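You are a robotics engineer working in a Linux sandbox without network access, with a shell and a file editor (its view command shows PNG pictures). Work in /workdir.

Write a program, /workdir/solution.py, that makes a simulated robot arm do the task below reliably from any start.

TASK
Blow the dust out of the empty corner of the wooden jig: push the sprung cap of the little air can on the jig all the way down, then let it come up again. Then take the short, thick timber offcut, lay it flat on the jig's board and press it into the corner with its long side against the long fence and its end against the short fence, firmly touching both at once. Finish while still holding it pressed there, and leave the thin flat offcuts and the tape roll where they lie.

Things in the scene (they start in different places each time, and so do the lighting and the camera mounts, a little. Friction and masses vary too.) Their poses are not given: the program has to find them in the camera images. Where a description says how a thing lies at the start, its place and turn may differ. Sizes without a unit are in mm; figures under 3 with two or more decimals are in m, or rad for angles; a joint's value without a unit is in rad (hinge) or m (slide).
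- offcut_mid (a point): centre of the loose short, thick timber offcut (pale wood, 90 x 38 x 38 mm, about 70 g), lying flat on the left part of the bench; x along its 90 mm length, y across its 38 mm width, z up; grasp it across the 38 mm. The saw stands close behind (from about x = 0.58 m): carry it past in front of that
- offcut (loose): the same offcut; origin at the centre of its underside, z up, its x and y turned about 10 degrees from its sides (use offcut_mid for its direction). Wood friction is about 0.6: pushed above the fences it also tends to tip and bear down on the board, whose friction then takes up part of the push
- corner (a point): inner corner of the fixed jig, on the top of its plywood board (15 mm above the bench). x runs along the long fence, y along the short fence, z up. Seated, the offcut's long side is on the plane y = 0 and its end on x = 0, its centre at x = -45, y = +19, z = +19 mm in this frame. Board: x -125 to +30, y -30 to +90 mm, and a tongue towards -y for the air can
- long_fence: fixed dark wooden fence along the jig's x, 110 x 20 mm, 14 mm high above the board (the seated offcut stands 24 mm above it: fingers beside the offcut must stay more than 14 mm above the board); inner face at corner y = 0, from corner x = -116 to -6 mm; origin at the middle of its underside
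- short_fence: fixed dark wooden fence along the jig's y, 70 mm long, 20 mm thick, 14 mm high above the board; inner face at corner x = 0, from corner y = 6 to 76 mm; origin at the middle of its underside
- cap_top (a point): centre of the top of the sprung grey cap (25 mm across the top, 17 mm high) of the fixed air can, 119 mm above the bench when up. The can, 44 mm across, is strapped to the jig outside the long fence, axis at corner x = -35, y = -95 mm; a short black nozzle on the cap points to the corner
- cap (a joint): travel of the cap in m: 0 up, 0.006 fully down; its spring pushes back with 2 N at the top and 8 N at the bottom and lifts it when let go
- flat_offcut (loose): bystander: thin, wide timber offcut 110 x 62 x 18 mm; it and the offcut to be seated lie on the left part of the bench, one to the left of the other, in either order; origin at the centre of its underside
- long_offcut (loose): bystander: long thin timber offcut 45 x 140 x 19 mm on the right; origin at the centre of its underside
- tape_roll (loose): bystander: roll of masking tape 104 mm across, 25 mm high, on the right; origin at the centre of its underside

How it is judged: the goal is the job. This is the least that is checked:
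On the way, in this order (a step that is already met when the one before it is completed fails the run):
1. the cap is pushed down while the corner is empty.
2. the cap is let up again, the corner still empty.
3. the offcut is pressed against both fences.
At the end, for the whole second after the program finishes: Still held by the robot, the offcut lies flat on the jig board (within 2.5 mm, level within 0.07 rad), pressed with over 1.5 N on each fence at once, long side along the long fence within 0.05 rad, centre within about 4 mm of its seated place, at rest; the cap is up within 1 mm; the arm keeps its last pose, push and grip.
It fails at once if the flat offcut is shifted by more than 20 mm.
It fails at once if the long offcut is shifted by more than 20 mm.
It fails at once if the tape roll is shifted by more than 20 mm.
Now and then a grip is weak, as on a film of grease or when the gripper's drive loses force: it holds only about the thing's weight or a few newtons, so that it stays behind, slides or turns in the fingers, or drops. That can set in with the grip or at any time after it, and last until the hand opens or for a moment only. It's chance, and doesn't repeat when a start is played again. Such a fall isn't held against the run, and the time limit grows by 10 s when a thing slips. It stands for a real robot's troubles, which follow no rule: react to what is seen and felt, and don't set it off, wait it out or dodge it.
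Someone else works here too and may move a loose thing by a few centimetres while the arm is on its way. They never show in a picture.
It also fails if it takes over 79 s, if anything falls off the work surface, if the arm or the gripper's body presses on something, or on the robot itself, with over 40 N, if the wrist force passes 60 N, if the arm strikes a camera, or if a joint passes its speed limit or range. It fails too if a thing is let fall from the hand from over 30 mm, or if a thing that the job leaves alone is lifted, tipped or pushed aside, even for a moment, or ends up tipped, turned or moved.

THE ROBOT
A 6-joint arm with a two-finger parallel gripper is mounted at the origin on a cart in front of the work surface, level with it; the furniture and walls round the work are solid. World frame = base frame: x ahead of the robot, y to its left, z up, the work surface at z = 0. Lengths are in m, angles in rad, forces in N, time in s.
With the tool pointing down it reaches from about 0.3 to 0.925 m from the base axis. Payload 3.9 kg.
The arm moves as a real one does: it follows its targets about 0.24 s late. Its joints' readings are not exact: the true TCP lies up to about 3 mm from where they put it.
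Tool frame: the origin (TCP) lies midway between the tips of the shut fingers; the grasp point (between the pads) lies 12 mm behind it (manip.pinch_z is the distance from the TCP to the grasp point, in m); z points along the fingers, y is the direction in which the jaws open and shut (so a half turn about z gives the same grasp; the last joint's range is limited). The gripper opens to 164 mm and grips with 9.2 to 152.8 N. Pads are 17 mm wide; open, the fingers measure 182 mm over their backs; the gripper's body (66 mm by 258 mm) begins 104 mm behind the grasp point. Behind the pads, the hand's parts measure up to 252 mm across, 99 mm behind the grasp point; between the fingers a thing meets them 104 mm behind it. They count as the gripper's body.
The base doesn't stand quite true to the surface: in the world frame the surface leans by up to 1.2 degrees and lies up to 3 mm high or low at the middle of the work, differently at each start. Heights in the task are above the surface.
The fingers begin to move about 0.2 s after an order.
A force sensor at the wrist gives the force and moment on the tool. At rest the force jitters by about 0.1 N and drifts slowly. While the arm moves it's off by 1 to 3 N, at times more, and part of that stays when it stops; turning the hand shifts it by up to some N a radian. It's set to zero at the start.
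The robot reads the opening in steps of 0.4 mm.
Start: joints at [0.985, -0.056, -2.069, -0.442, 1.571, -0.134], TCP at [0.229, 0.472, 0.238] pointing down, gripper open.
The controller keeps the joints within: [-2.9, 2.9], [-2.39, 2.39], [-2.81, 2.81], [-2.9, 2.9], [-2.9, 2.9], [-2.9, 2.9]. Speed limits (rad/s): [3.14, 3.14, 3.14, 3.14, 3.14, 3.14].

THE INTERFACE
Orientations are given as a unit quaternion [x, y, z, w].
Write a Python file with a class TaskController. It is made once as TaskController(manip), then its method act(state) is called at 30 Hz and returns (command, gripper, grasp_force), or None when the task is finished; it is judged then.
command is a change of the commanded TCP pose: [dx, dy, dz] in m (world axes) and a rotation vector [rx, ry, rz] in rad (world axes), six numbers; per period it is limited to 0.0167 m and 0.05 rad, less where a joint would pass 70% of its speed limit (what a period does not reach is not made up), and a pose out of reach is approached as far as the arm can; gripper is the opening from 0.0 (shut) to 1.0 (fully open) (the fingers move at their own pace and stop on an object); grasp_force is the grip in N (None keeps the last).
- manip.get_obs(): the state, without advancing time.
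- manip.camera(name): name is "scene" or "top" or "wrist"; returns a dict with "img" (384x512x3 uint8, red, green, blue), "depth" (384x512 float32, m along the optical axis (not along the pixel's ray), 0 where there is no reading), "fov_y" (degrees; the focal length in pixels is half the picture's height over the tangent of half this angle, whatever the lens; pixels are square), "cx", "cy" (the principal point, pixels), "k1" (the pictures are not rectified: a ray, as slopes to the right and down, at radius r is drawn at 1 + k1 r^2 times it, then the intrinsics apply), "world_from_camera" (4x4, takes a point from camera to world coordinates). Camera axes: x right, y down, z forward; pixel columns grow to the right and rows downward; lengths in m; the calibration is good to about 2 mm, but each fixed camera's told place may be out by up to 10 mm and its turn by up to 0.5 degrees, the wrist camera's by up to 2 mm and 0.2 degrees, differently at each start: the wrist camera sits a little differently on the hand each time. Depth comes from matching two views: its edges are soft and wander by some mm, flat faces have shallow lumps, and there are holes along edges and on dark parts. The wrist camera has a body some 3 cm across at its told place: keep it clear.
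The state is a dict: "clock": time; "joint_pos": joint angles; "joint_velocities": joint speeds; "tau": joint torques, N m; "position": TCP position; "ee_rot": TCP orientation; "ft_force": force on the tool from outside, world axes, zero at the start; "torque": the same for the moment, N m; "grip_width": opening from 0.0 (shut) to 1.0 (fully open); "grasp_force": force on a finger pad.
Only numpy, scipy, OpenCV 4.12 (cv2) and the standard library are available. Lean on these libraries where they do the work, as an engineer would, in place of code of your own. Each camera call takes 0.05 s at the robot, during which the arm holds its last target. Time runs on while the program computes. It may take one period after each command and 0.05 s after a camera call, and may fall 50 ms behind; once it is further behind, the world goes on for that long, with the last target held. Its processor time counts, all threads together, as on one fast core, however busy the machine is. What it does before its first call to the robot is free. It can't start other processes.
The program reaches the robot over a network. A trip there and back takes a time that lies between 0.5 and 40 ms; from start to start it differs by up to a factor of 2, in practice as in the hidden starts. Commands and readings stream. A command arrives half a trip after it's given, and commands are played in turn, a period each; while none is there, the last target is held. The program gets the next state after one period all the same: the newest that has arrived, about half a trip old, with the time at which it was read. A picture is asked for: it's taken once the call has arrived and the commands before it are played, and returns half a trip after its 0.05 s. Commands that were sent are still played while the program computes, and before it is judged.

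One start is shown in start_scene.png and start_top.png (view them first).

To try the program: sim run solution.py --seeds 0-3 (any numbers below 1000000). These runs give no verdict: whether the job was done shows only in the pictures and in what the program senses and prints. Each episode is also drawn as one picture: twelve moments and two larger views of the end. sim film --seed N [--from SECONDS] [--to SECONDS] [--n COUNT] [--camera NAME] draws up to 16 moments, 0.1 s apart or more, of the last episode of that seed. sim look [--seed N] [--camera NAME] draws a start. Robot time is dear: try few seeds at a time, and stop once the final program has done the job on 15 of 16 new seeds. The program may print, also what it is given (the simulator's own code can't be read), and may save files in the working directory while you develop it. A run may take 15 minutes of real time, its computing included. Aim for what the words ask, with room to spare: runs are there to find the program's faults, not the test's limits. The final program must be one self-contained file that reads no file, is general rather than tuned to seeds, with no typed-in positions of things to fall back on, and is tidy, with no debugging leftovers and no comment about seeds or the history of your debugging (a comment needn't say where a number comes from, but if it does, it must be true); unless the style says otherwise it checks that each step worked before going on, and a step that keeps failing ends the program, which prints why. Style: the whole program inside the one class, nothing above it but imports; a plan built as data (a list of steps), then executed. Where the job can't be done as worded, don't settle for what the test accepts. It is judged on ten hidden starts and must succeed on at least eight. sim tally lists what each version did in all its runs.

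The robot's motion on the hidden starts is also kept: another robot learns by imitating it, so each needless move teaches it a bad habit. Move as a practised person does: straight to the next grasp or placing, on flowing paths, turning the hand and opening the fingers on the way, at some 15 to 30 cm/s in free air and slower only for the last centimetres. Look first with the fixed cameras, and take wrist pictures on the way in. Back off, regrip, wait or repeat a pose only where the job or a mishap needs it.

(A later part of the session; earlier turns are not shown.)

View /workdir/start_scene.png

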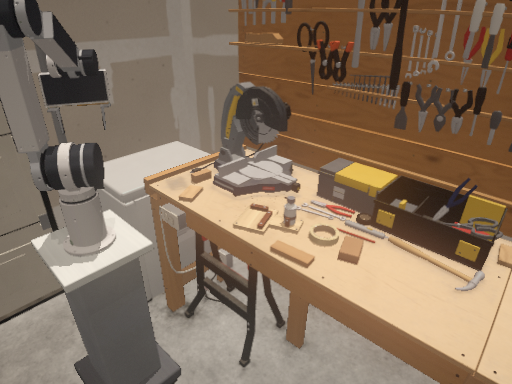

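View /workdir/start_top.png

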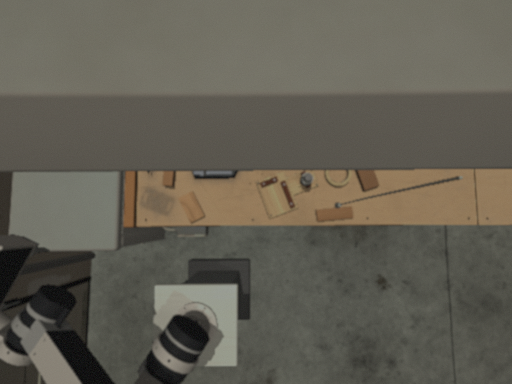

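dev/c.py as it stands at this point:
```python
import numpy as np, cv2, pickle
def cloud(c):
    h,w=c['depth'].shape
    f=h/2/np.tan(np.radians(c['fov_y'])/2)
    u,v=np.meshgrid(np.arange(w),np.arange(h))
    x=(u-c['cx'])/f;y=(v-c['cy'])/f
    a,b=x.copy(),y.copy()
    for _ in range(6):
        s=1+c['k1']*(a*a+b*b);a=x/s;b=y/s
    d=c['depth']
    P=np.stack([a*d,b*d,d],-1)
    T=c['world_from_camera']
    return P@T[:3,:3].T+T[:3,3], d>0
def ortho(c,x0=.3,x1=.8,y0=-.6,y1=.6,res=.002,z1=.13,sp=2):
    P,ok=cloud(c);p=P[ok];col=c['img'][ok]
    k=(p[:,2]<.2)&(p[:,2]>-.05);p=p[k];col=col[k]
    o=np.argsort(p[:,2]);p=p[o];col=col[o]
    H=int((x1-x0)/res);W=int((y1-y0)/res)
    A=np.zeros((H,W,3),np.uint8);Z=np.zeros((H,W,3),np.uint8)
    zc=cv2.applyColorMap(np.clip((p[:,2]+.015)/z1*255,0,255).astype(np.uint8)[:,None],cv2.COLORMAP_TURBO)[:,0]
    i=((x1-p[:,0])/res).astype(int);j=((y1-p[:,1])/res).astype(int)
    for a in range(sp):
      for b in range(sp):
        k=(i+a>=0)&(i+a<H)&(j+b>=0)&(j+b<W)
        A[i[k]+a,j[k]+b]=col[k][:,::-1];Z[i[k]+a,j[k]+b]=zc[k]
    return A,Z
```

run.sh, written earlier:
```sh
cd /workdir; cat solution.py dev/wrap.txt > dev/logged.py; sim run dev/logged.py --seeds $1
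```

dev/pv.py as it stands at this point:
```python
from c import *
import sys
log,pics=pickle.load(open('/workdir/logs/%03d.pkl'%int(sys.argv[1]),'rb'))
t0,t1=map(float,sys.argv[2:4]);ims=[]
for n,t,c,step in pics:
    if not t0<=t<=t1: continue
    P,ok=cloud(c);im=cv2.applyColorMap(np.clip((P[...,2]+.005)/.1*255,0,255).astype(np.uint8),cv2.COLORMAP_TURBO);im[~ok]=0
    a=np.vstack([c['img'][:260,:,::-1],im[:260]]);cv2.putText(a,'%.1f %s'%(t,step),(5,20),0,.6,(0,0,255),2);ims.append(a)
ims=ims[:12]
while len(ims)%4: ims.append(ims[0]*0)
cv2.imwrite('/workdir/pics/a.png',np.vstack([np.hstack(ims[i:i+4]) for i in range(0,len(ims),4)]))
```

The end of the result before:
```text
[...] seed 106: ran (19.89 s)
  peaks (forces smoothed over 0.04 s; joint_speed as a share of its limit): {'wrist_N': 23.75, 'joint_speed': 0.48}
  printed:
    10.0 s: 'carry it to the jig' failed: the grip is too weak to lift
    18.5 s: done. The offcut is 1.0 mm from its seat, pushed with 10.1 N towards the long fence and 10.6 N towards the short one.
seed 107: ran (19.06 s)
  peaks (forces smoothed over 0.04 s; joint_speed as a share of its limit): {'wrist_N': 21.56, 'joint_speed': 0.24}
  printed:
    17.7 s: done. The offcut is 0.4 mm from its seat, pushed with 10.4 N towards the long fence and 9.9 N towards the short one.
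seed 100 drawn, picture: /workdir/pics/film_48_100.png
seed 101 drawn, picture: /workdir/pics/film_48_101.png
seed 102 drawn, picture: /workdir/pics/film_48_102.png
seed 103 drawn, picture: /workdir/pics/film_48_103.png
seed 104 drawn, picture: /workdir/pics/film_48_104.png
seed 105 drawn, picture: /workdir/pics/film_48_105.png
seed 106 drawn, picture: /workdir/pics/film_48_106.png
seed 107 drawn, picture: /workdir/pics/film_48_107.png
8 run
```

```bash
cd /workdir; bash dev/run.sh 100 | grep -v drawn; bash dev/run.sh 103 | grep -v drawn; python3 - <<'E'
import pickle,os,numpy as np
for n in range(len(os.listdir('/workdir/logs'))):
    log,_=pickle.load(open('/workdir/logs/%03d.pkl'%n,'rb'));i=[k for k,l in enumerate(log) if l[2].startswith('carry')][0]
    print(n,[int(l[0]['grasp_force']) for l in log[i-2:i+16]], 'min later',int(min(l[0]['grasp_force'] for l in log[i+16:])))
E
```

```text
seed 100: ran (16.77 s)
  peaks (forces smoothed over 0.04 s; joint_speed as a share of its limit): {'wrist_N': 26.54, 'joint_speed': 0.25}
  printed:
    15.4 s: done. The offcut is 0.5 mm from its seat, pushed with 10.3 N towards the long fence and 10.4 N towards the short one.
    surveysur@0.0 reachcap@0.1 pushcap@4.2 letup@5.8 reachoff@6.4 gripoff@8.4 [1 [0.5 1.3 2.1] p-0.000] carryjig@8.8 [1 [0.1 1.7 2.1] p0.001] [1 [0.5 1.  2.1] p0.003] layboa@10.7 [1 [0.3 1.1 2.1] p0.005] slidefen@11.7 slidefen@12.6 presscor@13.7 [1 [0.3 1.2 2.1] p0.005]
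    seat [ 0.3 -0.1  0.3] yaw 0.004 tilt [0.006 0.003] F [-10.4  10.3   2.7]
    log 31
1 run
seed 103: ran (17.12 s)
  peaks (forces smoothed over 0.04 s; joint_speed as a share of its limit): {'wrist_N': 21.52, 'joint_speed': 0.42}; upsets: ['offcut was moved 18 mm at 2.3 s']
  printed:
    15.8 s: done. The offcut is 0.9 mm from its seat, pushed with 10.0 N towards the long fence and 10.5 N towards the short one.
    surveysur@0.0 reachcap@0.1 pushcap@4.4 letup@6.3 reachoff@6.8 gripoff@8.8 [1 [-1.   2.2  2.7] p-0.001] carryjig@9.2 [1 [-1.3  2.3  2.6] p0.003] [1 [-1.2  2.3  2.7] p0.002] layboa@10.9 [1 [-0.9  2.2  2.7] p0.002] slidefen@11.9 slidefen@12.9 presscor@13.9 [1 [-1.2  2.4  2.6] p0.006]
    seat [ 0.8 -0.4  0.1] yaw 0.001 tilt [ 0.009 -0.007] F [-10.5  10.    2.2]
    log 32
1 run
0 [70, 70, 70, 70, 70, 70, 70, 69, 69, 69, 69, 69, 69, 69, 69, 69, 69, 69] min later 69
1 [70, 69, 69, 69, 69, 69, 69, 69, 69, 69, 69, 69, 69, 69, 69, 69, 69, 69] min later 69
2 [70, 70, 70, 70, 70, 70, 70, 69, 69, 69, 69, 69, 69, 69, 69, 69, 69, 69] min later 69
3 [70, 69, 69, 69, 69, 69, 69, 69, 69, 69, 69, 69, 69, 69, 69, 69, 69, 69] min later 69
4 [70, 70, 69, 69, 69, 69, 69, 69, 69, 69, 69, 69, 69, 69, 69, 69, 69, 69] min later 69
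5 [70, 70, 69, 69, 69, 69, 69, 69, 69, 69, 69, 69, 69, 69, 69, 70, 70, 69] min later 69
6 [70, 70, 70, 70, 70, 70, 70, 69, 69, 70, 70, 69, 70, 69, 69, 69, 70, 69] min later 69
7 [70, 70, 69, 69, 69, 69, 69, 69, 69, 69, 69, 69, 69, 69, 69, 69, 69, 69] min later 69
8 [51, 70, 70, 70, 70, 70, 70, 70, 69, 69, 69, 69, 70, 69, 69, 69, 69, 69] min later 69
9 [70, 70, 69, 70, 70, 70, 70, 69, 69, 69, 69, 69, 69, 69, 69, 69, 69, 69] min later 69
10 [70, 70, 70, 69, 69, 70, 70, 69, 69, 69, 69, 69, 69, 69, 69, 69, 69, 69] min later 69
11 [70, 69, 69, 69, 69, 69, 69, 69, 69, 69, 69, 69, 69, 69, 69, 69, 69, 69] min later 69
12 [70, 70, 70, 70, 70, 70, 70, 69, 70, 69, 70, 70, 70, 70, 69, 69, 69, 69] min later 69
13 [70, 70, 70, 70, 70, 70, 69, 69, 69, 69, 69, 69, 69, 69, 69, 69, 69, 69] min later 69
14 [70, 70, 70, 70, 70, 70, 70, 69, 69, 69, 69, 69, 69, 69, 69, 69, 69, 69] min later 69
15 [70, 70, 70, 70, 70, 69, 70, 70, 69, 69, 69, 69, 69, 69, 69, 69, 69, 69] min later 0
16 [70, 69, 69, 70, 52, 16, 6, 4, 4, 4, 4, 4, 4, 4, 4, 0, 0, 0] min later 0
17 [0, 0, 70, 69, 69, 69, 69, 69, 69, 69, 69, 69, 69, 69, 69, 69, 69, 69] min later 0
18 [0, 0, 70, 69, 69, 69, 69, 69, 69, 69, 69, 69, 69, 70, 69, 69, 69, 69] min later 0
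19 [0, 0, 70, 70, 70, 70, 70, 69, 69, 69, 69, 69, 69, 69, 69, 69, 69, 69] min later 0
20 [0, 0, 70, 69, 69, 69, 69, 69, 69, 69, 69, 69, 69, 69, 69, 69, 69, 69] min later 0
21 [0, 0, 70, 69, 69, 69, 69, 69, 69, 69, 69, 69, 69, 69, 69, 69, 69, 69] min later 0
22 [0, 0, 70, 69, 69, 69, 69, 69, 69, 69, 69, 69, 69, 70, 69, 69, 69, 69] min later 0
23 [0, 0, 70, 70, 70, 70, 69, 70, 69, 69, 69, 69, 69, 69, 69, 69, 70, 69] min later 0
24 [0, 0, 70, 70, 70, 70, 70, 69, 69, 69, 70, 69, 70, 70, 69, 70, 70, 69] min later 0
25 [0, 0, 70, 69, 69, 69, 69, 69, 69, 69, 69, 69, 69, 69, 69, 69, 69, 69] min later 0
26 [0, 0, 70, 69, 69, 69, 69, 69, 69, 69, 69, 69, 69, 69, 69, 69, 69, 69] min later 0
27 [0, 0, 70, 69, 69, 69, 69, 69, 69, 69, 69, 69, 69, 69, 69, 69, 69, 69] min later 0
28 [0, 0, 46, 9, 70, 70, 70, 70, 70, 70, 0, 0, 0, 0, 0, 0, 0, 0] min later 0
29 [0, 0, 70, 69, 69, 70, 70, 69, 69, 69, 69, 69, 70, 69, 69, 69, 69, 69] min later 0
30 [0, 0, 70, 70, 70, 69, 69, 69, 69, 69, 69, 69, 69, 69, 69, 69, 69, 69] min later 0
31 [0, 0, 70, 69, 69, 70, 69, 69, 69, 69, 69, 69, 69, 69, 69, 69, 69, 69] min later 69
32 [0, 0, 70, 70, 70, 70, 70, 69, 70, 69, 69, 69, 69, 69, 69, 70, 70, 69] min later 69
```

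```bash
cd /workdir; sim film --seed 102 --from 8.5 --to 16 --n 16 --camera wrist; sim run solution.py --seeds 108-115
```

```text
picture: /workdir/pics/part_0_102.png
seed 108: ran (18.29 s)
  peaks (forces smoothed over 0.04 s; joint_speed as a share of its limit): {'wrist_N': 21.4, 'joint_speed': 0.26}; upsets: ['offcut was moved 27 mm at 1.8 s']
  printed:
    16.9 s: done. The offcut is 0.6 mm from its seat, pushed with 10.0 N towards the long fence and 10.5 N towards the short one.
seed 109: ran (17.05 s)
  peaks (forces smoothed over 0.04 s; joint_speed as a share of its limit): {'wrist_N': 21.08, 'joint_speed': 0.43}
  printed:
    15.7 s: done. The offcut is 0.8 mm from its seat, pushed with 10.0 N towards the long fence and 10.2 N towards the short one.
seed 110: ran (19.0 s)
  peaks (forces smoothed over 0.04 s; joint_speed as a share of its limit): {'wrist_N': 21.24, 'joint_speed': 0.24}
  printed:
    17.6 s: done. The offcut is 0.7 mm from its seat, pushed with 10.1 N towards the long fence and 10.6 N towards the short one.
seed 111: ran (18.18 s)
  peaks (forces smoothed over 0.04 s; joint_speed as a share of its limit): {'wrist_N': 20.85, 'joint_speed': 0.24}
  printed:
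    16.8 s: done. The offcut is 0.4 mm from its seat, pushed with 10.0 N towards the long fence and 10.8 N towards the short one.
seed 112: ran (17.03 s)
  peaks (forces smoothed over 0.04 s; joint_speed as a share of its limit): {'wrist_N': 21.95, 'joint_speed': 0.45}
  printed:
    15.7 s: done. The offcut is 1.0 mm from its seat, pushed with 10.0 N towards the long fence and 10.5 N towards the short one.
seed 113: ran (21.53 s)
  peaks (forces smoothed over 0.04 s; joint_speed as a share of its limit): {'wrist_N': 20.99, 'joint_speed': 0.4}
  printed:
    14.0 s: 'lay it on the board' failed: the offcut sits badly in the fingers
    20.2 s: done. The offcut is 0.3 mm from its seat, pushed with 9.8 N towards the long fence and 11.1 N towards the short one.
seed 114: ran (18.23 s)
  peaks (forces smoothed over 0.04 s; joint_speed as a share of its limit): {'wrist_N': 21.19, 'joint_speed': 0.35}
  printed:
    16.9 s: done. The offcut is 0.6 mm from its seat, pushed with 9.9 N towards the long fence and 10.7 N towards the short one.
seed 115: ran (18.15 s)
  peaks (forces smoothed over 0.04 s; joint_speed as a share of its limit): {'wrist_N': 22.6, 'joint_speed': 0.42}
  printed:
    16.8 s: done. The offcut is 0.9 mm from its seat, pushed with 10.3 N towards the long fence and 9.9 N towards the short one.
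seed 108 drawn, picture: /workdir/pics/film_58_108.png
seed 109 drawn, picture: /workdir/pics/film_58_109.png
seed 110 drawn, picture: /workdir/pics/film_58_110.png
seed 111 drawn, picture: /workdir/pics/film_58_111.png
seed 112 drawn, picture: /workdir/pics/film_58_112.png
seed 113 drawn, picture: /workdir/pics/film_58_113.png
seed 114 drawn, picture: /workdir/pics/film_58_114.png
seed 115 drawn, picture: /workdir/pics/film_58_115.png
8 run
```

```bash
cd /workdir; python3 - <<'E'
import cv2,glob,numpy as np
ims=[]
for s in range(100,116):
    f=sorted(glob.glob(f'pics/film_*_{s}.png'))
    f=[x for x in f if x.split('_')[1] in('48','58')][0]
    a=cv2.imread(f)[760:970,100:560].copy();cv2.putText(a,str(s),(5,20),0,.7,(0,0,255),2);ims.append(a)
cv2.imwrite('pics/a.png',np.vstack([np.hstack(ims[i:i+4]) for i in range(0,16,4)]))
E
sim tally; rm -rf __pycache__; sed -n 440,800p solution.py
```

View /workdir/pics/part_0_102.png

View /workdir/pics/a.png

```text
versions 1-5: 14 runs
version 6, dev/logged.py: 12 runs, on seeds 5-16; peak wrist force 29 N, highest fall 9 mm, largest shift of a thing to be left alone 0 mm
version 7, dev/injected.py: 2 runs, on seeds 1-2; peak wrist force 25 N, highest fall 25 mm, largest shift of a thing to be left alone 16 mm
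version 8, dev/injected.py: 2 runs, on seeds 3-4; peak wrist force 23 N, highest fall 41 mm, largest shift of a thing to be left alone 0 mm
version 9, dev/injected.py: 1 runs, on seeds 14; peak wrist force 22 N, highest fall 31 mm, largest shift of a thing to be left alone 0 mm
version 10, dev/injected.py: 1 runs, on seeds 2; peak wrist force 25 N, highest fall 25 mm, largest shift of a thing to be left alone 1 mm
version 11, dev/injected.py: 4 runs, on seeds 4-7; peak wrist force 29 N, highest fall 34 mm, largest shift of a thing to be left alone 1 mm
version 12, dev/injected.py: 1 runs, on seeds 7; peak wrist force 26 N, highest fall 25 mm, largest shift of a thing to be left alone 1 mm
version 13, dev/injected.py: 1 runs, on seeds 8; peak wrist force 23 N, highest fall 0 mm, largest shift of a thing to be left alone 0 mm
version 14, dev/injected.py: 1 runs, on seeds 9; peak wrist force 22 N, highest fall 0 mm, largest shift of a thing to be left alone 0 mm
version 15, dev/injected.py: 1 runs, on seeds 10; peak wrist force 23 N, highest fall 0 mm, largest shift of a thing to be left alone 0 mm
version 16, solution.py as it stands: 16 runs, on seeds 100-115; peak wrist force 26 N, highest fall 0 mm, largest shift of a thing to be left alone 0 mm
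version 17, dev/logged.py: 2 runs, on seeds 100,103; peak wrist force 26 N, highest fall 0 mm, largest shift of a thing to be left alone 0 mm
            room = max(left - settle, 0.0)
            pace = min(speed, pace + self.ACCELERATION * self.DT,
                       np.sqrt(end_speed ** 2 + 2 * self.BRAKING * left),
                       room / needed if needed > 0.05 else np.inf)
            if done >= min(lift, along[-1] - settle):
                share = self.DT / max(needed, room / max(pace, 0.02), self.DT)
                shift += share * swerve
                self.target[:3, :3] = Rotation.from_rotvec(share * turn).as_matrix() @ self.target[:3, :3]
            done = min(done + pace * self.DT, along[-1])
            position = shift + [np.interp(done, along, coordinate) for coordinate in path.T]
            self.velocity = (position - self.target[:3, 3]) / self.DT
            self.target[:3, 3] = position
            yield

    @staticmethod
    def _rounded(corners):
        """A polyline with rounded corners and unchanged ends, and the distance along it."""
        def distances(points):
            return np.r_[0.0, np.cumsum(np.linalg.norm(np.diff(points, axis=0), axis=1))]

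        spacing, sigma = 0.002, 8
        corners = np.array(corners)
        along = distances(corners)
        samples = np.linspace(0, along[-1], int(along[-1] / spacing) + 2)
        path = np.column_stack([np.interp(samples, along, coordinate) for coordinate in corners.T])
        pad = 4 * sigma
        path = np.pad(path, ((pad, pad), (0, 0)), mode="reflect", reflect_type="odd")
        path = ndimage.gaussian_filter1d(path, sigma, axis=0)[pad:-pad]
        return path, distances(path)

    def _detour(self, start, end):
        """Vias from start to end, bowed towards the robot as far as the tall obstacles require."""
        share = np.linspace(0.15, 0.85, 8)
        line = start + share[:, None] * (end - start)
        bow = 4 * share * (1 - share)
        aside = line[:, 1, None] - self.tall[:, 1]
        limit = self.tall[:, 0] - np.sqrt(np.maximum(self.CLEARANCE ** 2 - aside ** 2, 0))
        excess = np.where(np.abs(aside) < self.CLEARANCE, line[:, 0, None] - limit, 0).max(axis=1, initial=0)
        line[:, 0] -= bow * min((excess / bow).max(), 0.25 * np.linalg.norm(end - start))
        return list(line)

    def _rise_to(self, height):
        """The via straight above the hand at no less than this height, and the rise before any turn."""
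        x, y, z = self.target[:3, 3]
        return np.array([x, y, max(z, height)]), np.clip(height - z, 0.0, 0.035)

    def _creep_down(self, speed):
        """Go on down slowly until the lagging arm has slowed as well, then zero the force."""
        for _ in self._periods(0.6):
            if np.linalg.norm(self.state["position"] - self.target[:3, 3]) < 0.003 + 0.25 * speed:
                break
            self.target[2, 3] -= speed * self.DT
            yield
        self.velocity = np.zeros(3)
        self._zero_force()

    def _halt(self):
        """Stop where the arm's momentum takes it; in contact, this takes the load off."""
        earlier = self.recent[-min(3, len(self.recent))]
        elapsed = max(self.state["clock"] - earlier["clock"], self.DT)
        self.target[:3, 3] = self.state["position"] + 0.15 * (self.state["position"] - earlier["position"]) / elapsed
        self.velocity = np.zeros(3)

    def _give(self, force):
        """How far the arm gives, in world axes, under a force in the corner's axes."""
        x, y, _ = self.state["position"]
        radial = Rotation.from_euler("z", np.arctan2(y, x)).as_matrix()
        return radial @ self.COMPLIANCE @ radial.T @ self.corner[:3, :3] @ force

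    def _periods(self, seconds):
        return range(round(seconds / self.DT))

    # ------------------------------------------------------------------ poses and readings

    def _grasp_pose(self, heading):
        """The tool pose across the middle of the lying offcut, jaws level, x towards heading."""
        along = self._facing(self.offcut, heading)[:3, 0]
        across = self._unit(np.cross(self.corner[:3, 2], along))
        pose = self._frame(self.offcut[:3, 3], along, np.cross(along, across))
        pose[:3, 3] += pose[:3, 2] * (self.TIP_HEIGHT - self.OFFCUT_HALF[2])
        return pose @ self.FLIP

    def _hand_over_seat(self, offset):
        """The tool pose that holds the offcut at an offset from its seat."""
        # If the offcut has pitched in the fingers, the hand leans as far as its body clears the can.
        lean = np.clip(np.arcsin(self.in_hand[2, 0]), -0.25, 0.25)
        pose = self._pose(Rotation.from_euler("y", -lean)) @ self.FLIP
        # An offcut that is still askew needs more room, also to fall flat in.
        excess = np.abs((pose @ self.in_hand)[:3, :3]) @ self.OFFCUT_HALF - self.OFFCUT_HALF
        room = excess * [-3, 3, 1] * (excess.max() > 0.0015)
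        pose[:3, 3] = self.SEAT + offset + room - pose[:3, :3] @ self.in_hand[:3, 3]
        return self.corner @ pose

    def _offcut_from_seat(self):
        pose = np.linalg.inv(self.corner) @ self._tool() @ self.in_hand
        pose[:3, 3] -= self.SEAT
        return pose

    def _bench_z(self):
        return self.corner[2, 3] - self.BOARD_HEIGHT

    def _tool(self):
        return self._pose(Rotation.from_quat(self.state["ee_rot"]), self.state["position"])

    def _width(self):
        return self.state["grip_width"] * self.FULL_OPENING

    def _across(self):
        return abs(self._width() - 2 * self.OFFCUT_HALF[1]) < 0.003

    def _firm(self):
        return self.state["grasp_force"] > self.GRIP_FORCE / 2 and self._width() > self.LOST_WIDTH

    def _grip_failed(self):
        weak = all(state["grasp_force"] < self.GRIP_FORCE / 2 for state in self.recent)
        return weak or self._width() < self.LOST_WIDTH

    def _zero_force(self):
        self.tare = np.mean([state["ft_force"] for state in self.recent], axis=0)

    def _force(self):
        return self.state["ft_force"] - self.tare

    # ------------------------------------------------------------------ perception

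    def _view(self, name):
        """Take a picture: world points, their heights above the bench (NaN where unknown), masks."""
        shot = self.manip.camera(name)
        rows, columns = shot["depth"].shape
        focal = rows / 2 / np.tan(np.radians(shot["fov_y"]) / 2)
        matrix = np.array([[focal, 0, shot["cx"]], [0, focal, shot["cy"]], [0, 0, 1]])
        if name not in self.rays:
            pixels = np.dstack(np.meshgrid(np.arange(columns), np.arange(rows))).astype(np.float32)
            slopes = cv2.undistortPoints(pixels.reshape(-1, 1, 2), matrix, np.array([shot["k1"], 0, 0, 0]))
            self.rays[name] = np.dstack([slopes.reshape(rows, columns, 2), np.ones((rows, columns), np.float32)])
        blur, steepest = (5, 0.004) if name == "wrist" else (3, 0.035)
        depth = cv2.medianBlur(shot["depth"], blur)
        camera = np.array(shot["world_from_camera"])
        points = cv2.transform(self.rays[name] * depth[..., None], camera[:3])
        radius = np.hypot(points[..., 0], points[..., 1])
        reachable = (depth > self.HAND_DEPTH) & (points[..., 0] > self.REACH[0]) & (radius < self.REACH[1])
        up, level = self._fit_bench(points[::4, ::4][reachable[::4, ::4]])
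        height = np.where(depth > 0, points @ up.astype(np.float32) - np.float32(level), np.nan)
        smeared = cv2.morphologyEx(depth, cv2.MORPH_GRADIENT, np.ones((3, 3))) > steepest
        colour = cv2.blur(shot["img"], (3, 3)).astype(np.float32)
        return SimpleNamespace(
            points=points, height=height, up=up, level=level, camera=camera, matrix=matrix, k1=shot["k1"],
            reachable=reachable, solid=reachable & ~smeared,
            wood=colour[..., 0] > 1.2 * colour[..., 2] + 5)

    @staticmethod
    def _fit_bench(points):
        """The bench as a plane: up . p = level."""
        points = points[np.abs(points[:, 2]) < 0.035].astype(float)
        if len(points) < 100:
            return np.array([0.0, 0.0, 1.0]), 0.0
        terms = np.c_[points[:, :2], np.ones(len(points))]
        plane = np.array([0.0, 0.0, np.percentile(points[:, 2], 30)])
        for tolerance in (0.009, 0.006, 0.004, 0.004, 0.003):
            near = np.abs(terms @ plane - points[:, 2]) < tolerance
            plane = np.linalg.lstsq(terms[near], points[near, 2], rcond=None)[0]
        normal = np.array([-plane[0], -plane[1], 1.0])
        return normal / np.linalg.norm(normal), plane[2] / np.linalg.norm(normal)

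    def _spot_jig(self, view):
        """The corner's rough pose: try everything as tall as the can for the can."""
        points = view.points[view.solid & (view.height > 0.075) & (view.height < self.CAP_HEIGHT)]
        cells, counts = np.unique(np.round(points[:, :2] / 0.03), axis=0, return_counts=True)
        matches = []
        for cell in cells[counts >= 8]:
            front = np.median(points[np.linalg.norm(points[:, :2] - cell * 0.03, axis=1) < 0.04], axis=0)
            axis = front + 0.012 * self._unit((front - view.camera[:3, 3]) * [1, 1, 0])
            matches.append(self._match_jig(view, axis, np.radians(np.arange(-180, 180, 4))))
        misfit, corner = min(matches, key=lambda match: match[0], default=(np.inf, None))
        return corner if misfit < 0.6 else None

    def _match_jig(self, view, can, yaws):
        """Turn the jig's relief about the can's axis to fit the picture: misfit (0 to 1), pose."""
        grid = np.mgrid[-0.14:0.045:0.01, -0.025:0.11:0.01].reshape(2, -1).T
        on_fence = self._outside(grid, self.FENCES) < 0
        relief = np.where(self._outside(grid, [self.BOARD]) < 0, self.FENCE_HEIGHT * on_fence, -self.BOARD_HEIGHT)
        foot = can - view.up * (can @ view.up - view.level - self.BOARD_HEIGHT)
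        frames = self._frame(foot, [1, 0, 0], view.up) @ np.array(
            [self._pose(turn) for turn in Rotation.from_euler("z", yaws)])
        frames[:, :3, 3] -= frames[:, :3, :2] @ self.CAN_AXIS
        local = np.linalg.inv(view.camera) @ frames @ np.c_[grid, relief, np.ones(len(grid))].T
        slopes = local[:, :2] / local[:, 2:3]
        slopes *= 1 + view.k1 * (slopes ** 2).sum(axis=1, keepdims=True)
        pixels = (slopes * view.matrix[0, 0] + view.matrix[:2, 2:]).astype(np.float32)
        found = cv2.remap(view.height, pixels[:, 0], pixels[:, 1], cv2.INTER_NEAREST, borderValue=np.nan)
        misfit = np.fmin(np.abs(found - relief - self.BOARD_HEIGHT) / 0.01, 1.0)
        misfit = np.average(misfit, axis=1, weights=1 + 2 * on_fence)
        return misfit.min(), frames[misfit.argmin()]

    def _spot_offcut(self, view):
        """The offcut's rough pose: the wooden blob of its height and size nearest the jig's open side."""
        labels, _ = ndimage.label(view.reachable & (view.height > 0.03))
        poses = []
        for label, window in enumerate(ndimage.find_objects(labels), 1):
            blob = labels[window] == label
            points, top = view.points[window][blob], np.percentile(view.height[window][blob], 80)
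            if len(points) < 30 or not 0.0345 < top < 0.075 or view.wood[window][blob].mean() < 0.7:
                continue
            centre, size, axis = self._bounding_box(points[:, :2])
            if 0.065 < size[0] < 0.125 and size[1] < 0.085 and centre[1] > self.cap[1]:
                z = np.percentile(points[:, 2], 80) - self.OFFCUT_HALF[2]
                poses.append(self._frame([*centre, z], [*axis, 0], view.up))
        return min(poses, key=lambda pose: np.linalg.norm(pose[:3, 3] - self.corner[:3, 3]), default=None)

    def _measure_jig(self, view):
        """Refine the cap's place and the corner's pose from the edges of the cap and the fences."""
        near = np.linalg.norm(view.points[..., :2] - self.cap[:2].astype(np.float32), axis=2) < 0.05
        top = near & (np.abs(view.height - self.CAP_HEIGHT) < 0.004)
        top = cv2.morphologyEx(top.astype(np.uint8), cv2.MORPH_OPEN, np.ones((9, 9))) > 0
        if top.sum() < 150:
            return False
        cap = np.median(view.points[top], axis=0).astype(float)
        rim = view.points[self._edges(near, view.height - np.median(view.height[top]))][:, :2]
        if len(rim) < 30:
            return False
        cap[:2] = least_squares(lambda centre: np.linalg.norm(rim - centre, axis=1) - self.CAP_RADIUS,
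                                cap[:2], loss="cauchy", f_scale=0.001).x

        yaw = np.arctan2(self.corner[1, 0], self.corner[0, 0])
        _, corner = self._match_jig(view, cap, yaw + np.radians(np.arange(-15, 16)))
        corner = self._fit_fences(view, corner)
        if corner is None or np.linalg.norm(self._apply(np.linalg.inv(corner), cap)[:2] - self.CAN_AXIS) > 0.006:
            return False
        self.corner, self.cap = corner, cap
        return True

    def _fit_fences(self, view, corner):
        """The corner's pose, moved so that the fences' outline lies on the edges seen, or None."""
        above = view.points @ corner[:3, 2] - corner[:3, 3] @ corner[:3, 2] - self.FENCE_HEIGHT
        above[np.isnan(view.height)] = np.nan
        edges = self._apply(np.linalg.inv(corner), view.points[self._edges(view.wood, above)])[:, :2]
        edges = edges[self._outside(edges, self.FENCES) < 0.008]
        if len(edges) < 150:
            return None
        correction, misfit = self._fit_outline(edges, self.FENCES)
        return corner @ correction if misfit < 0.0015 else None

    def _measure_offcut(self, view, expected, held=False):
        """The pose of the offcut's centre from its top face, which may be tilted or partly hidden."""
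        points = np.ascontiguousarray(view.points[::2, ::2])
        normals = np.cross(cv2.Sobel(points, -1, 0, 1, ksize=5), cv2.Sobel(points, -1, 1, 0, ksize=5))
        normals /= np.linalg.norm(normals, axis=2, keepdims=True) + 1e-12
        upward = normals[..., 2] > 0.62
        wood = view.wood & view.reachable
        near = np.linalg.norm(points - expected[:3, 3], axis=2) < (0.08 if held else 0.25)
        labels, count = ndimage.label(upward & near & (wood & (view.height > 0.026))[::2, ::2])
        sizes = np.bincount(labels.ravel(), minlength=count + 1)
        patches = [labels == label for label in np.flatnonzero(sizes[1:] > 80) + 1]
        patches.sort(key=lambda patch: np.linalg.norm(points[patch].mean(axis=0) - expected[:3, 3]))
        for patch in patches[:4]:
            # A rolled offcut shows two faces: keep the points of the commonest normal.
            alike = normals[patch] @ normals[patch][::patch.sum() // 40].T > 0.85
            face = points[patch][alike[:, alike.sum(axis=0).argmax()]]
            pose = self._fit_top_face(view, wood, face.astype(float))
            if pose is not None:
                return pose
        return None

    def _fit_top_face(self, view, wood, face):
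        """The offcut's pose if these points lie on its top face, else None."""
        inliers = face
        for _ in range(3):
            middle = inliers.mean(axis=0)
            normal = np.linalg.svd(inliers - middle, full_matrices=False)[2][2]
            off = np.abs((face - middle) @ normal)
            inliers = face[off <= max(np.percentile(off, 70), 0.001)]
        plane = self._frame(middle, [1, 0, 0], normal * np.sign(normal[2]))
        centre, size, axis = self._bounding_box(self._apply(np.linalg.inv(plane), inliers)[:, :2])
        if middle @ view.up - view.level < 0.033 or size[0] > 0.1 or not 0.024 < size[1] < 0.044:
            return None
        plane = plane @ self._frame([*centre, 0], [*axis, 0], [0, 0, 1])
        local = cv2.transform(view.points, np.linalg.inv(plane)[:3])
        around = (np.abs(local[..., 0]) < size[0] / 2 + 0.008) & (np.abs(local[..., 1]) < size[1] / 2 + 0.008)
        above = np.where(np.isnan(view.height), np.nan, local[..., 2])
        edges = local[self._edges(wood & around, above)][:, :2]
        if len(edges) < 60:
            return None
        # Either end may be the hidden one; a short visible piece may also lie either way round.
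        outline = [(0, 0, *self.OFFCUT_HALF[:2])]
        starts = [self._frame(end * (self.OFFCUT_HALF[0] - length / 2 - 0.002) * way, way, [0, 0, 1])
                  for way, length in zip(np.eye(3), size) for end in (-1, 1)]
        seen_from = [self._apply(np.linalg.inv(start), np.c_[edges, np.zeros(len(edges))])[:, :2] for start in starts]
        best = np.argmin([np.abs(self._outside(points, outline)).mean() for points in seen_from])
        correction, misfit = self._fit_outline(seen_from[best], outline)
        fitted = (seen_from[best] - correction[:2, 3]) @ correction[:2, :2]
        on_end = (np.abs(np.abs(fitted[:, 0]) - self.OFFCUT_HALF[0]) < 0.003) & (np.abs(fitted[:, 1]) < 0.014)
        if misfit > 0.002 or on_end.sum() < 8:
            return None
        pose = plane @ starts[best] @ correction
        pose[:3, 3] -= pose[:3, 2] * self.OFFCUT_HALF[2]
        return pose

    def _look_for_offcut(self):
        """Update the lying offcut's pose from a wrist picture, and return the picture."""
        view = self._view("wrist")
        found = self._measure_offcut(view, self.offcut)
        self.seen = found is not None
        if self.seen:
            self.offcut = found
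        return view

    def _measure_in_hand(self, view):
        """Update the offcut's pose in the fingers; False if the picture doesn't show it."""
        tool = view.camera @ self.tool_in_camera
        found = self._measure_offcut(view, tool @ self.in_hand, held=True)
        if found is None:
            return False
        in_hand = np.linalg.inv(tool) @ self._facing(found, tool[:3, 0])
        between_pads = abs(in_hand[1, 3]) < 0.01 and in_hand[2, 3] < 0.03
        if between_pads:
            self.in_hand = in_hand
        return between_pads

    def _free_openings(self, view):
        """The openings at which the fingers come down clear of the offcut's neighbours."""
        low = view.points[view.solid & view.wood & (view.height > 0.01) & (view.height < 0.06)][::3]
        others = (np.abs(self._apply(np.linalg.inv(self.offcut), low)) > self.OFFCUT_HALF + 0.005).any(axis=1)
        x, y, z = self._apply(np.linalg.inv(self.goal), low[others]).T
        beside = np.abs(y[(np.abs(x) < 0.014) & (z < 0.004)])
        return [width for width in self.OPENINGS if np.sum(beside < width / 2 + 0.014) < 8]

    @staticmethod
    def _edges(region, above):
        """Pixels on the rim of a level face (above = 0) where it drops away and isn't just hidden."""
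        face = (np.abs(above) < 0.004).astype(np.uint8)
        rim = face > cv2.erode(face, np.ones((3, 3)))
        lower = cv2.dilate((above < -0.007).astype(np.uint8), np.ones((7, 7))) > 0
        hidden = cv2.dilate((above > 0.005).astype(np.uint8), np.ones((9, 9))) > 0
        return region & rim & lower & ~hidden

    def _fit_outline(self, edges, rectangles):
        """The planar move that lays the rectangles' outline on the edge points, and the misfit."""
        def residuals(move):
            x, y, yaw, swell = move
            turn = np.array([[np.cos(yaw), -np.sin(yaw)], [np.sin(yaw), np.cos(yaw)]])
            return self._outside((edges - [x, y]) @ turn, rectangles) - swell

        fit = least_squares(residuals, np.zeros(4), loss="soft_l1", f_scale=0.001,
                            x_scale=[0.001, 0.001, 0.02, 0.001], max_nfev=20)
        x, y, yaw, swell = fit.x
        misfit = np.abs(fit.fun).mean() + abs(swell) / 2
        return self._pose(Rotation.from_euler("z", yaw), [x, y, 0]), misfit

    # ------------------------------------------------------------------ geometry

    @staticmethod
    def _outside(points, rectangles):
        """How far each point lies outside the nearest rectangle; negative inside."""
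        return np.min([(np.abs(points - r[:2]) - r[2:]).max(axis=1) for r in rectangles], axis=0)

    @staticmethod
    def _bounding_box(points):
        """Centre, (long, short) sides and long direction of the least rectangle round the points."""
        centre, size, angle = cv2.minAreaRect(points.astype(np.float32))
        angle = np.radians(angle + 90 * (size[1] > size[0]))
        return np.array(centre), sorted(size, reverse=True), np.array([np.cos(angle), np.sin(angle)])
```

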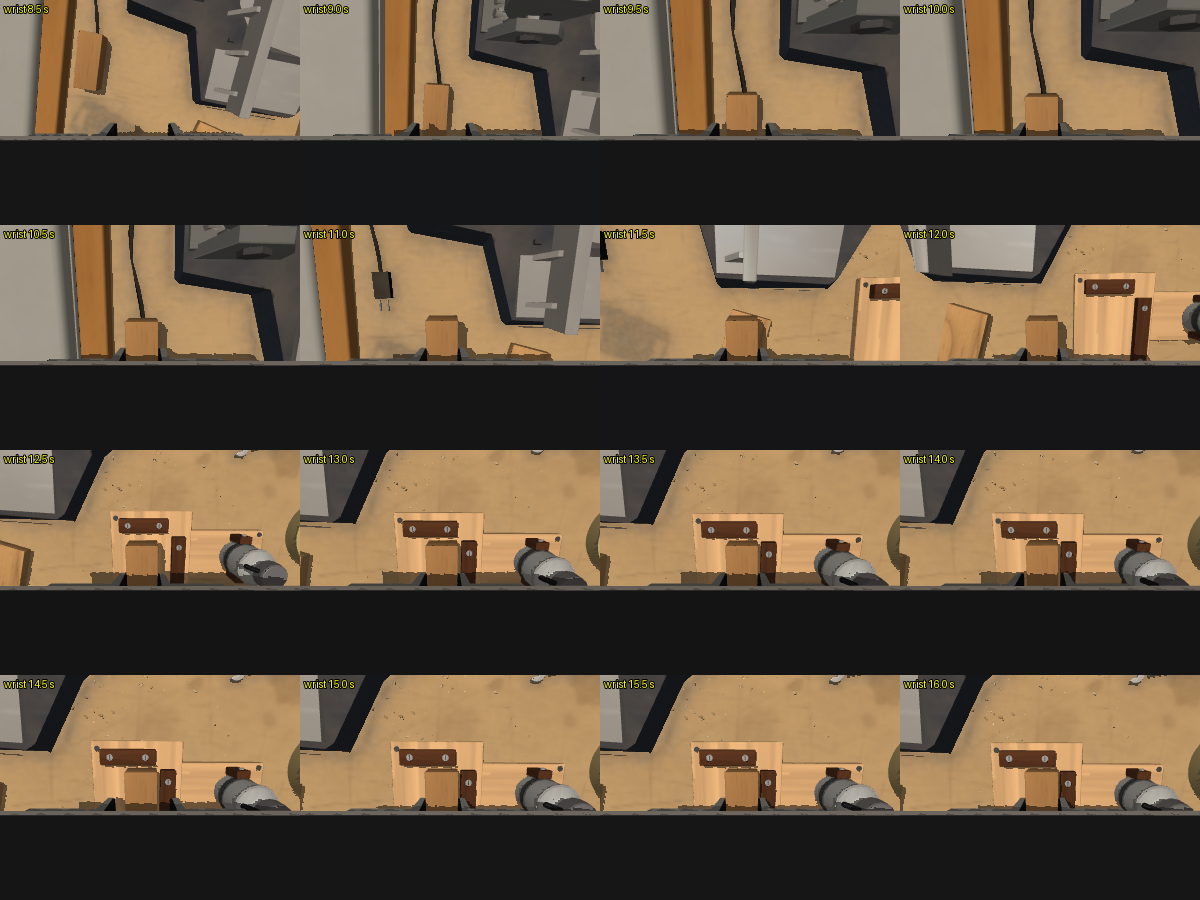

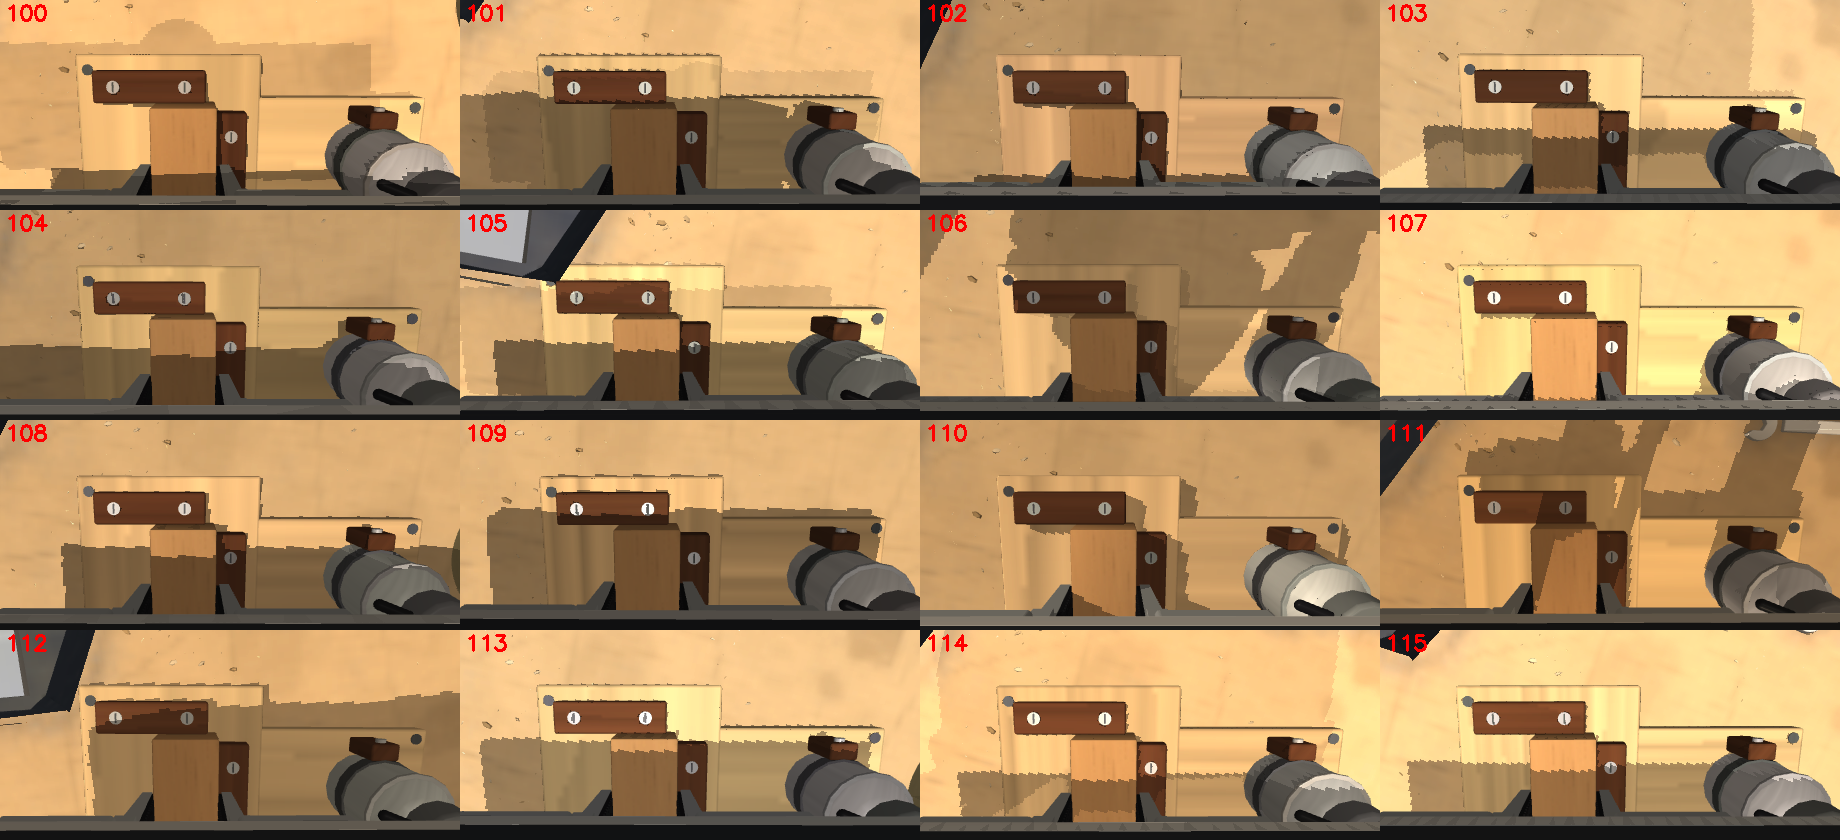

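```bash
cd /workdir/dev; python3 - <<'E'
from c import *
for n in (17,18):
    log,pics=pickle.load(open('/workdir/logs/%03d.pkl'%n,'rb'));ims=[]
    for nm,t,c,step in pics:
        if nm!='wrist' or not 3<t<16.5: continue
        a,z=ortho(c,.36,.6,-.15,.1,.001,.07);cv2.putText(z,'%.1f %s'%(t,step[:9]),(3,15),0,.5,(255,255,255));
        for k in range(0,250,50): z[k]=255;z[:,k]=255
        ims.append(z)
    ims=ims[-12:]
    while len(ims)<12: ims.append(ims[0]*0)
    cv2.imwrite('../pics/%s.png'%'ab'[n-17],np.vstack([np.hstack(ims[:6]),np.hstack(ims[6:])]))
E
```

View /workdir/pics/a.png

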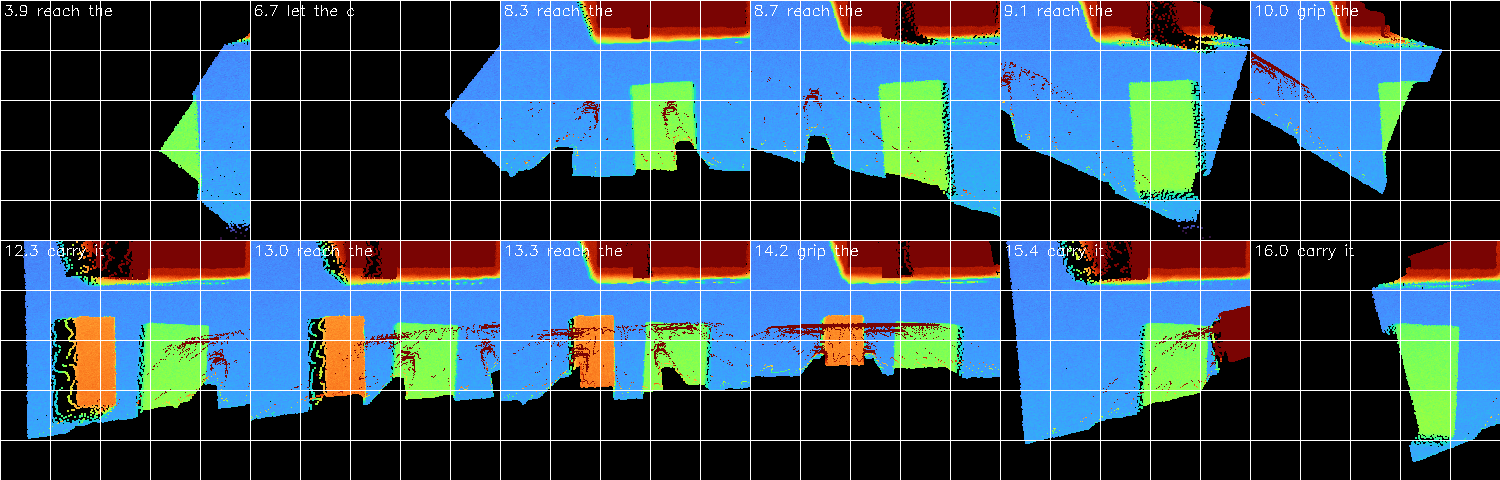

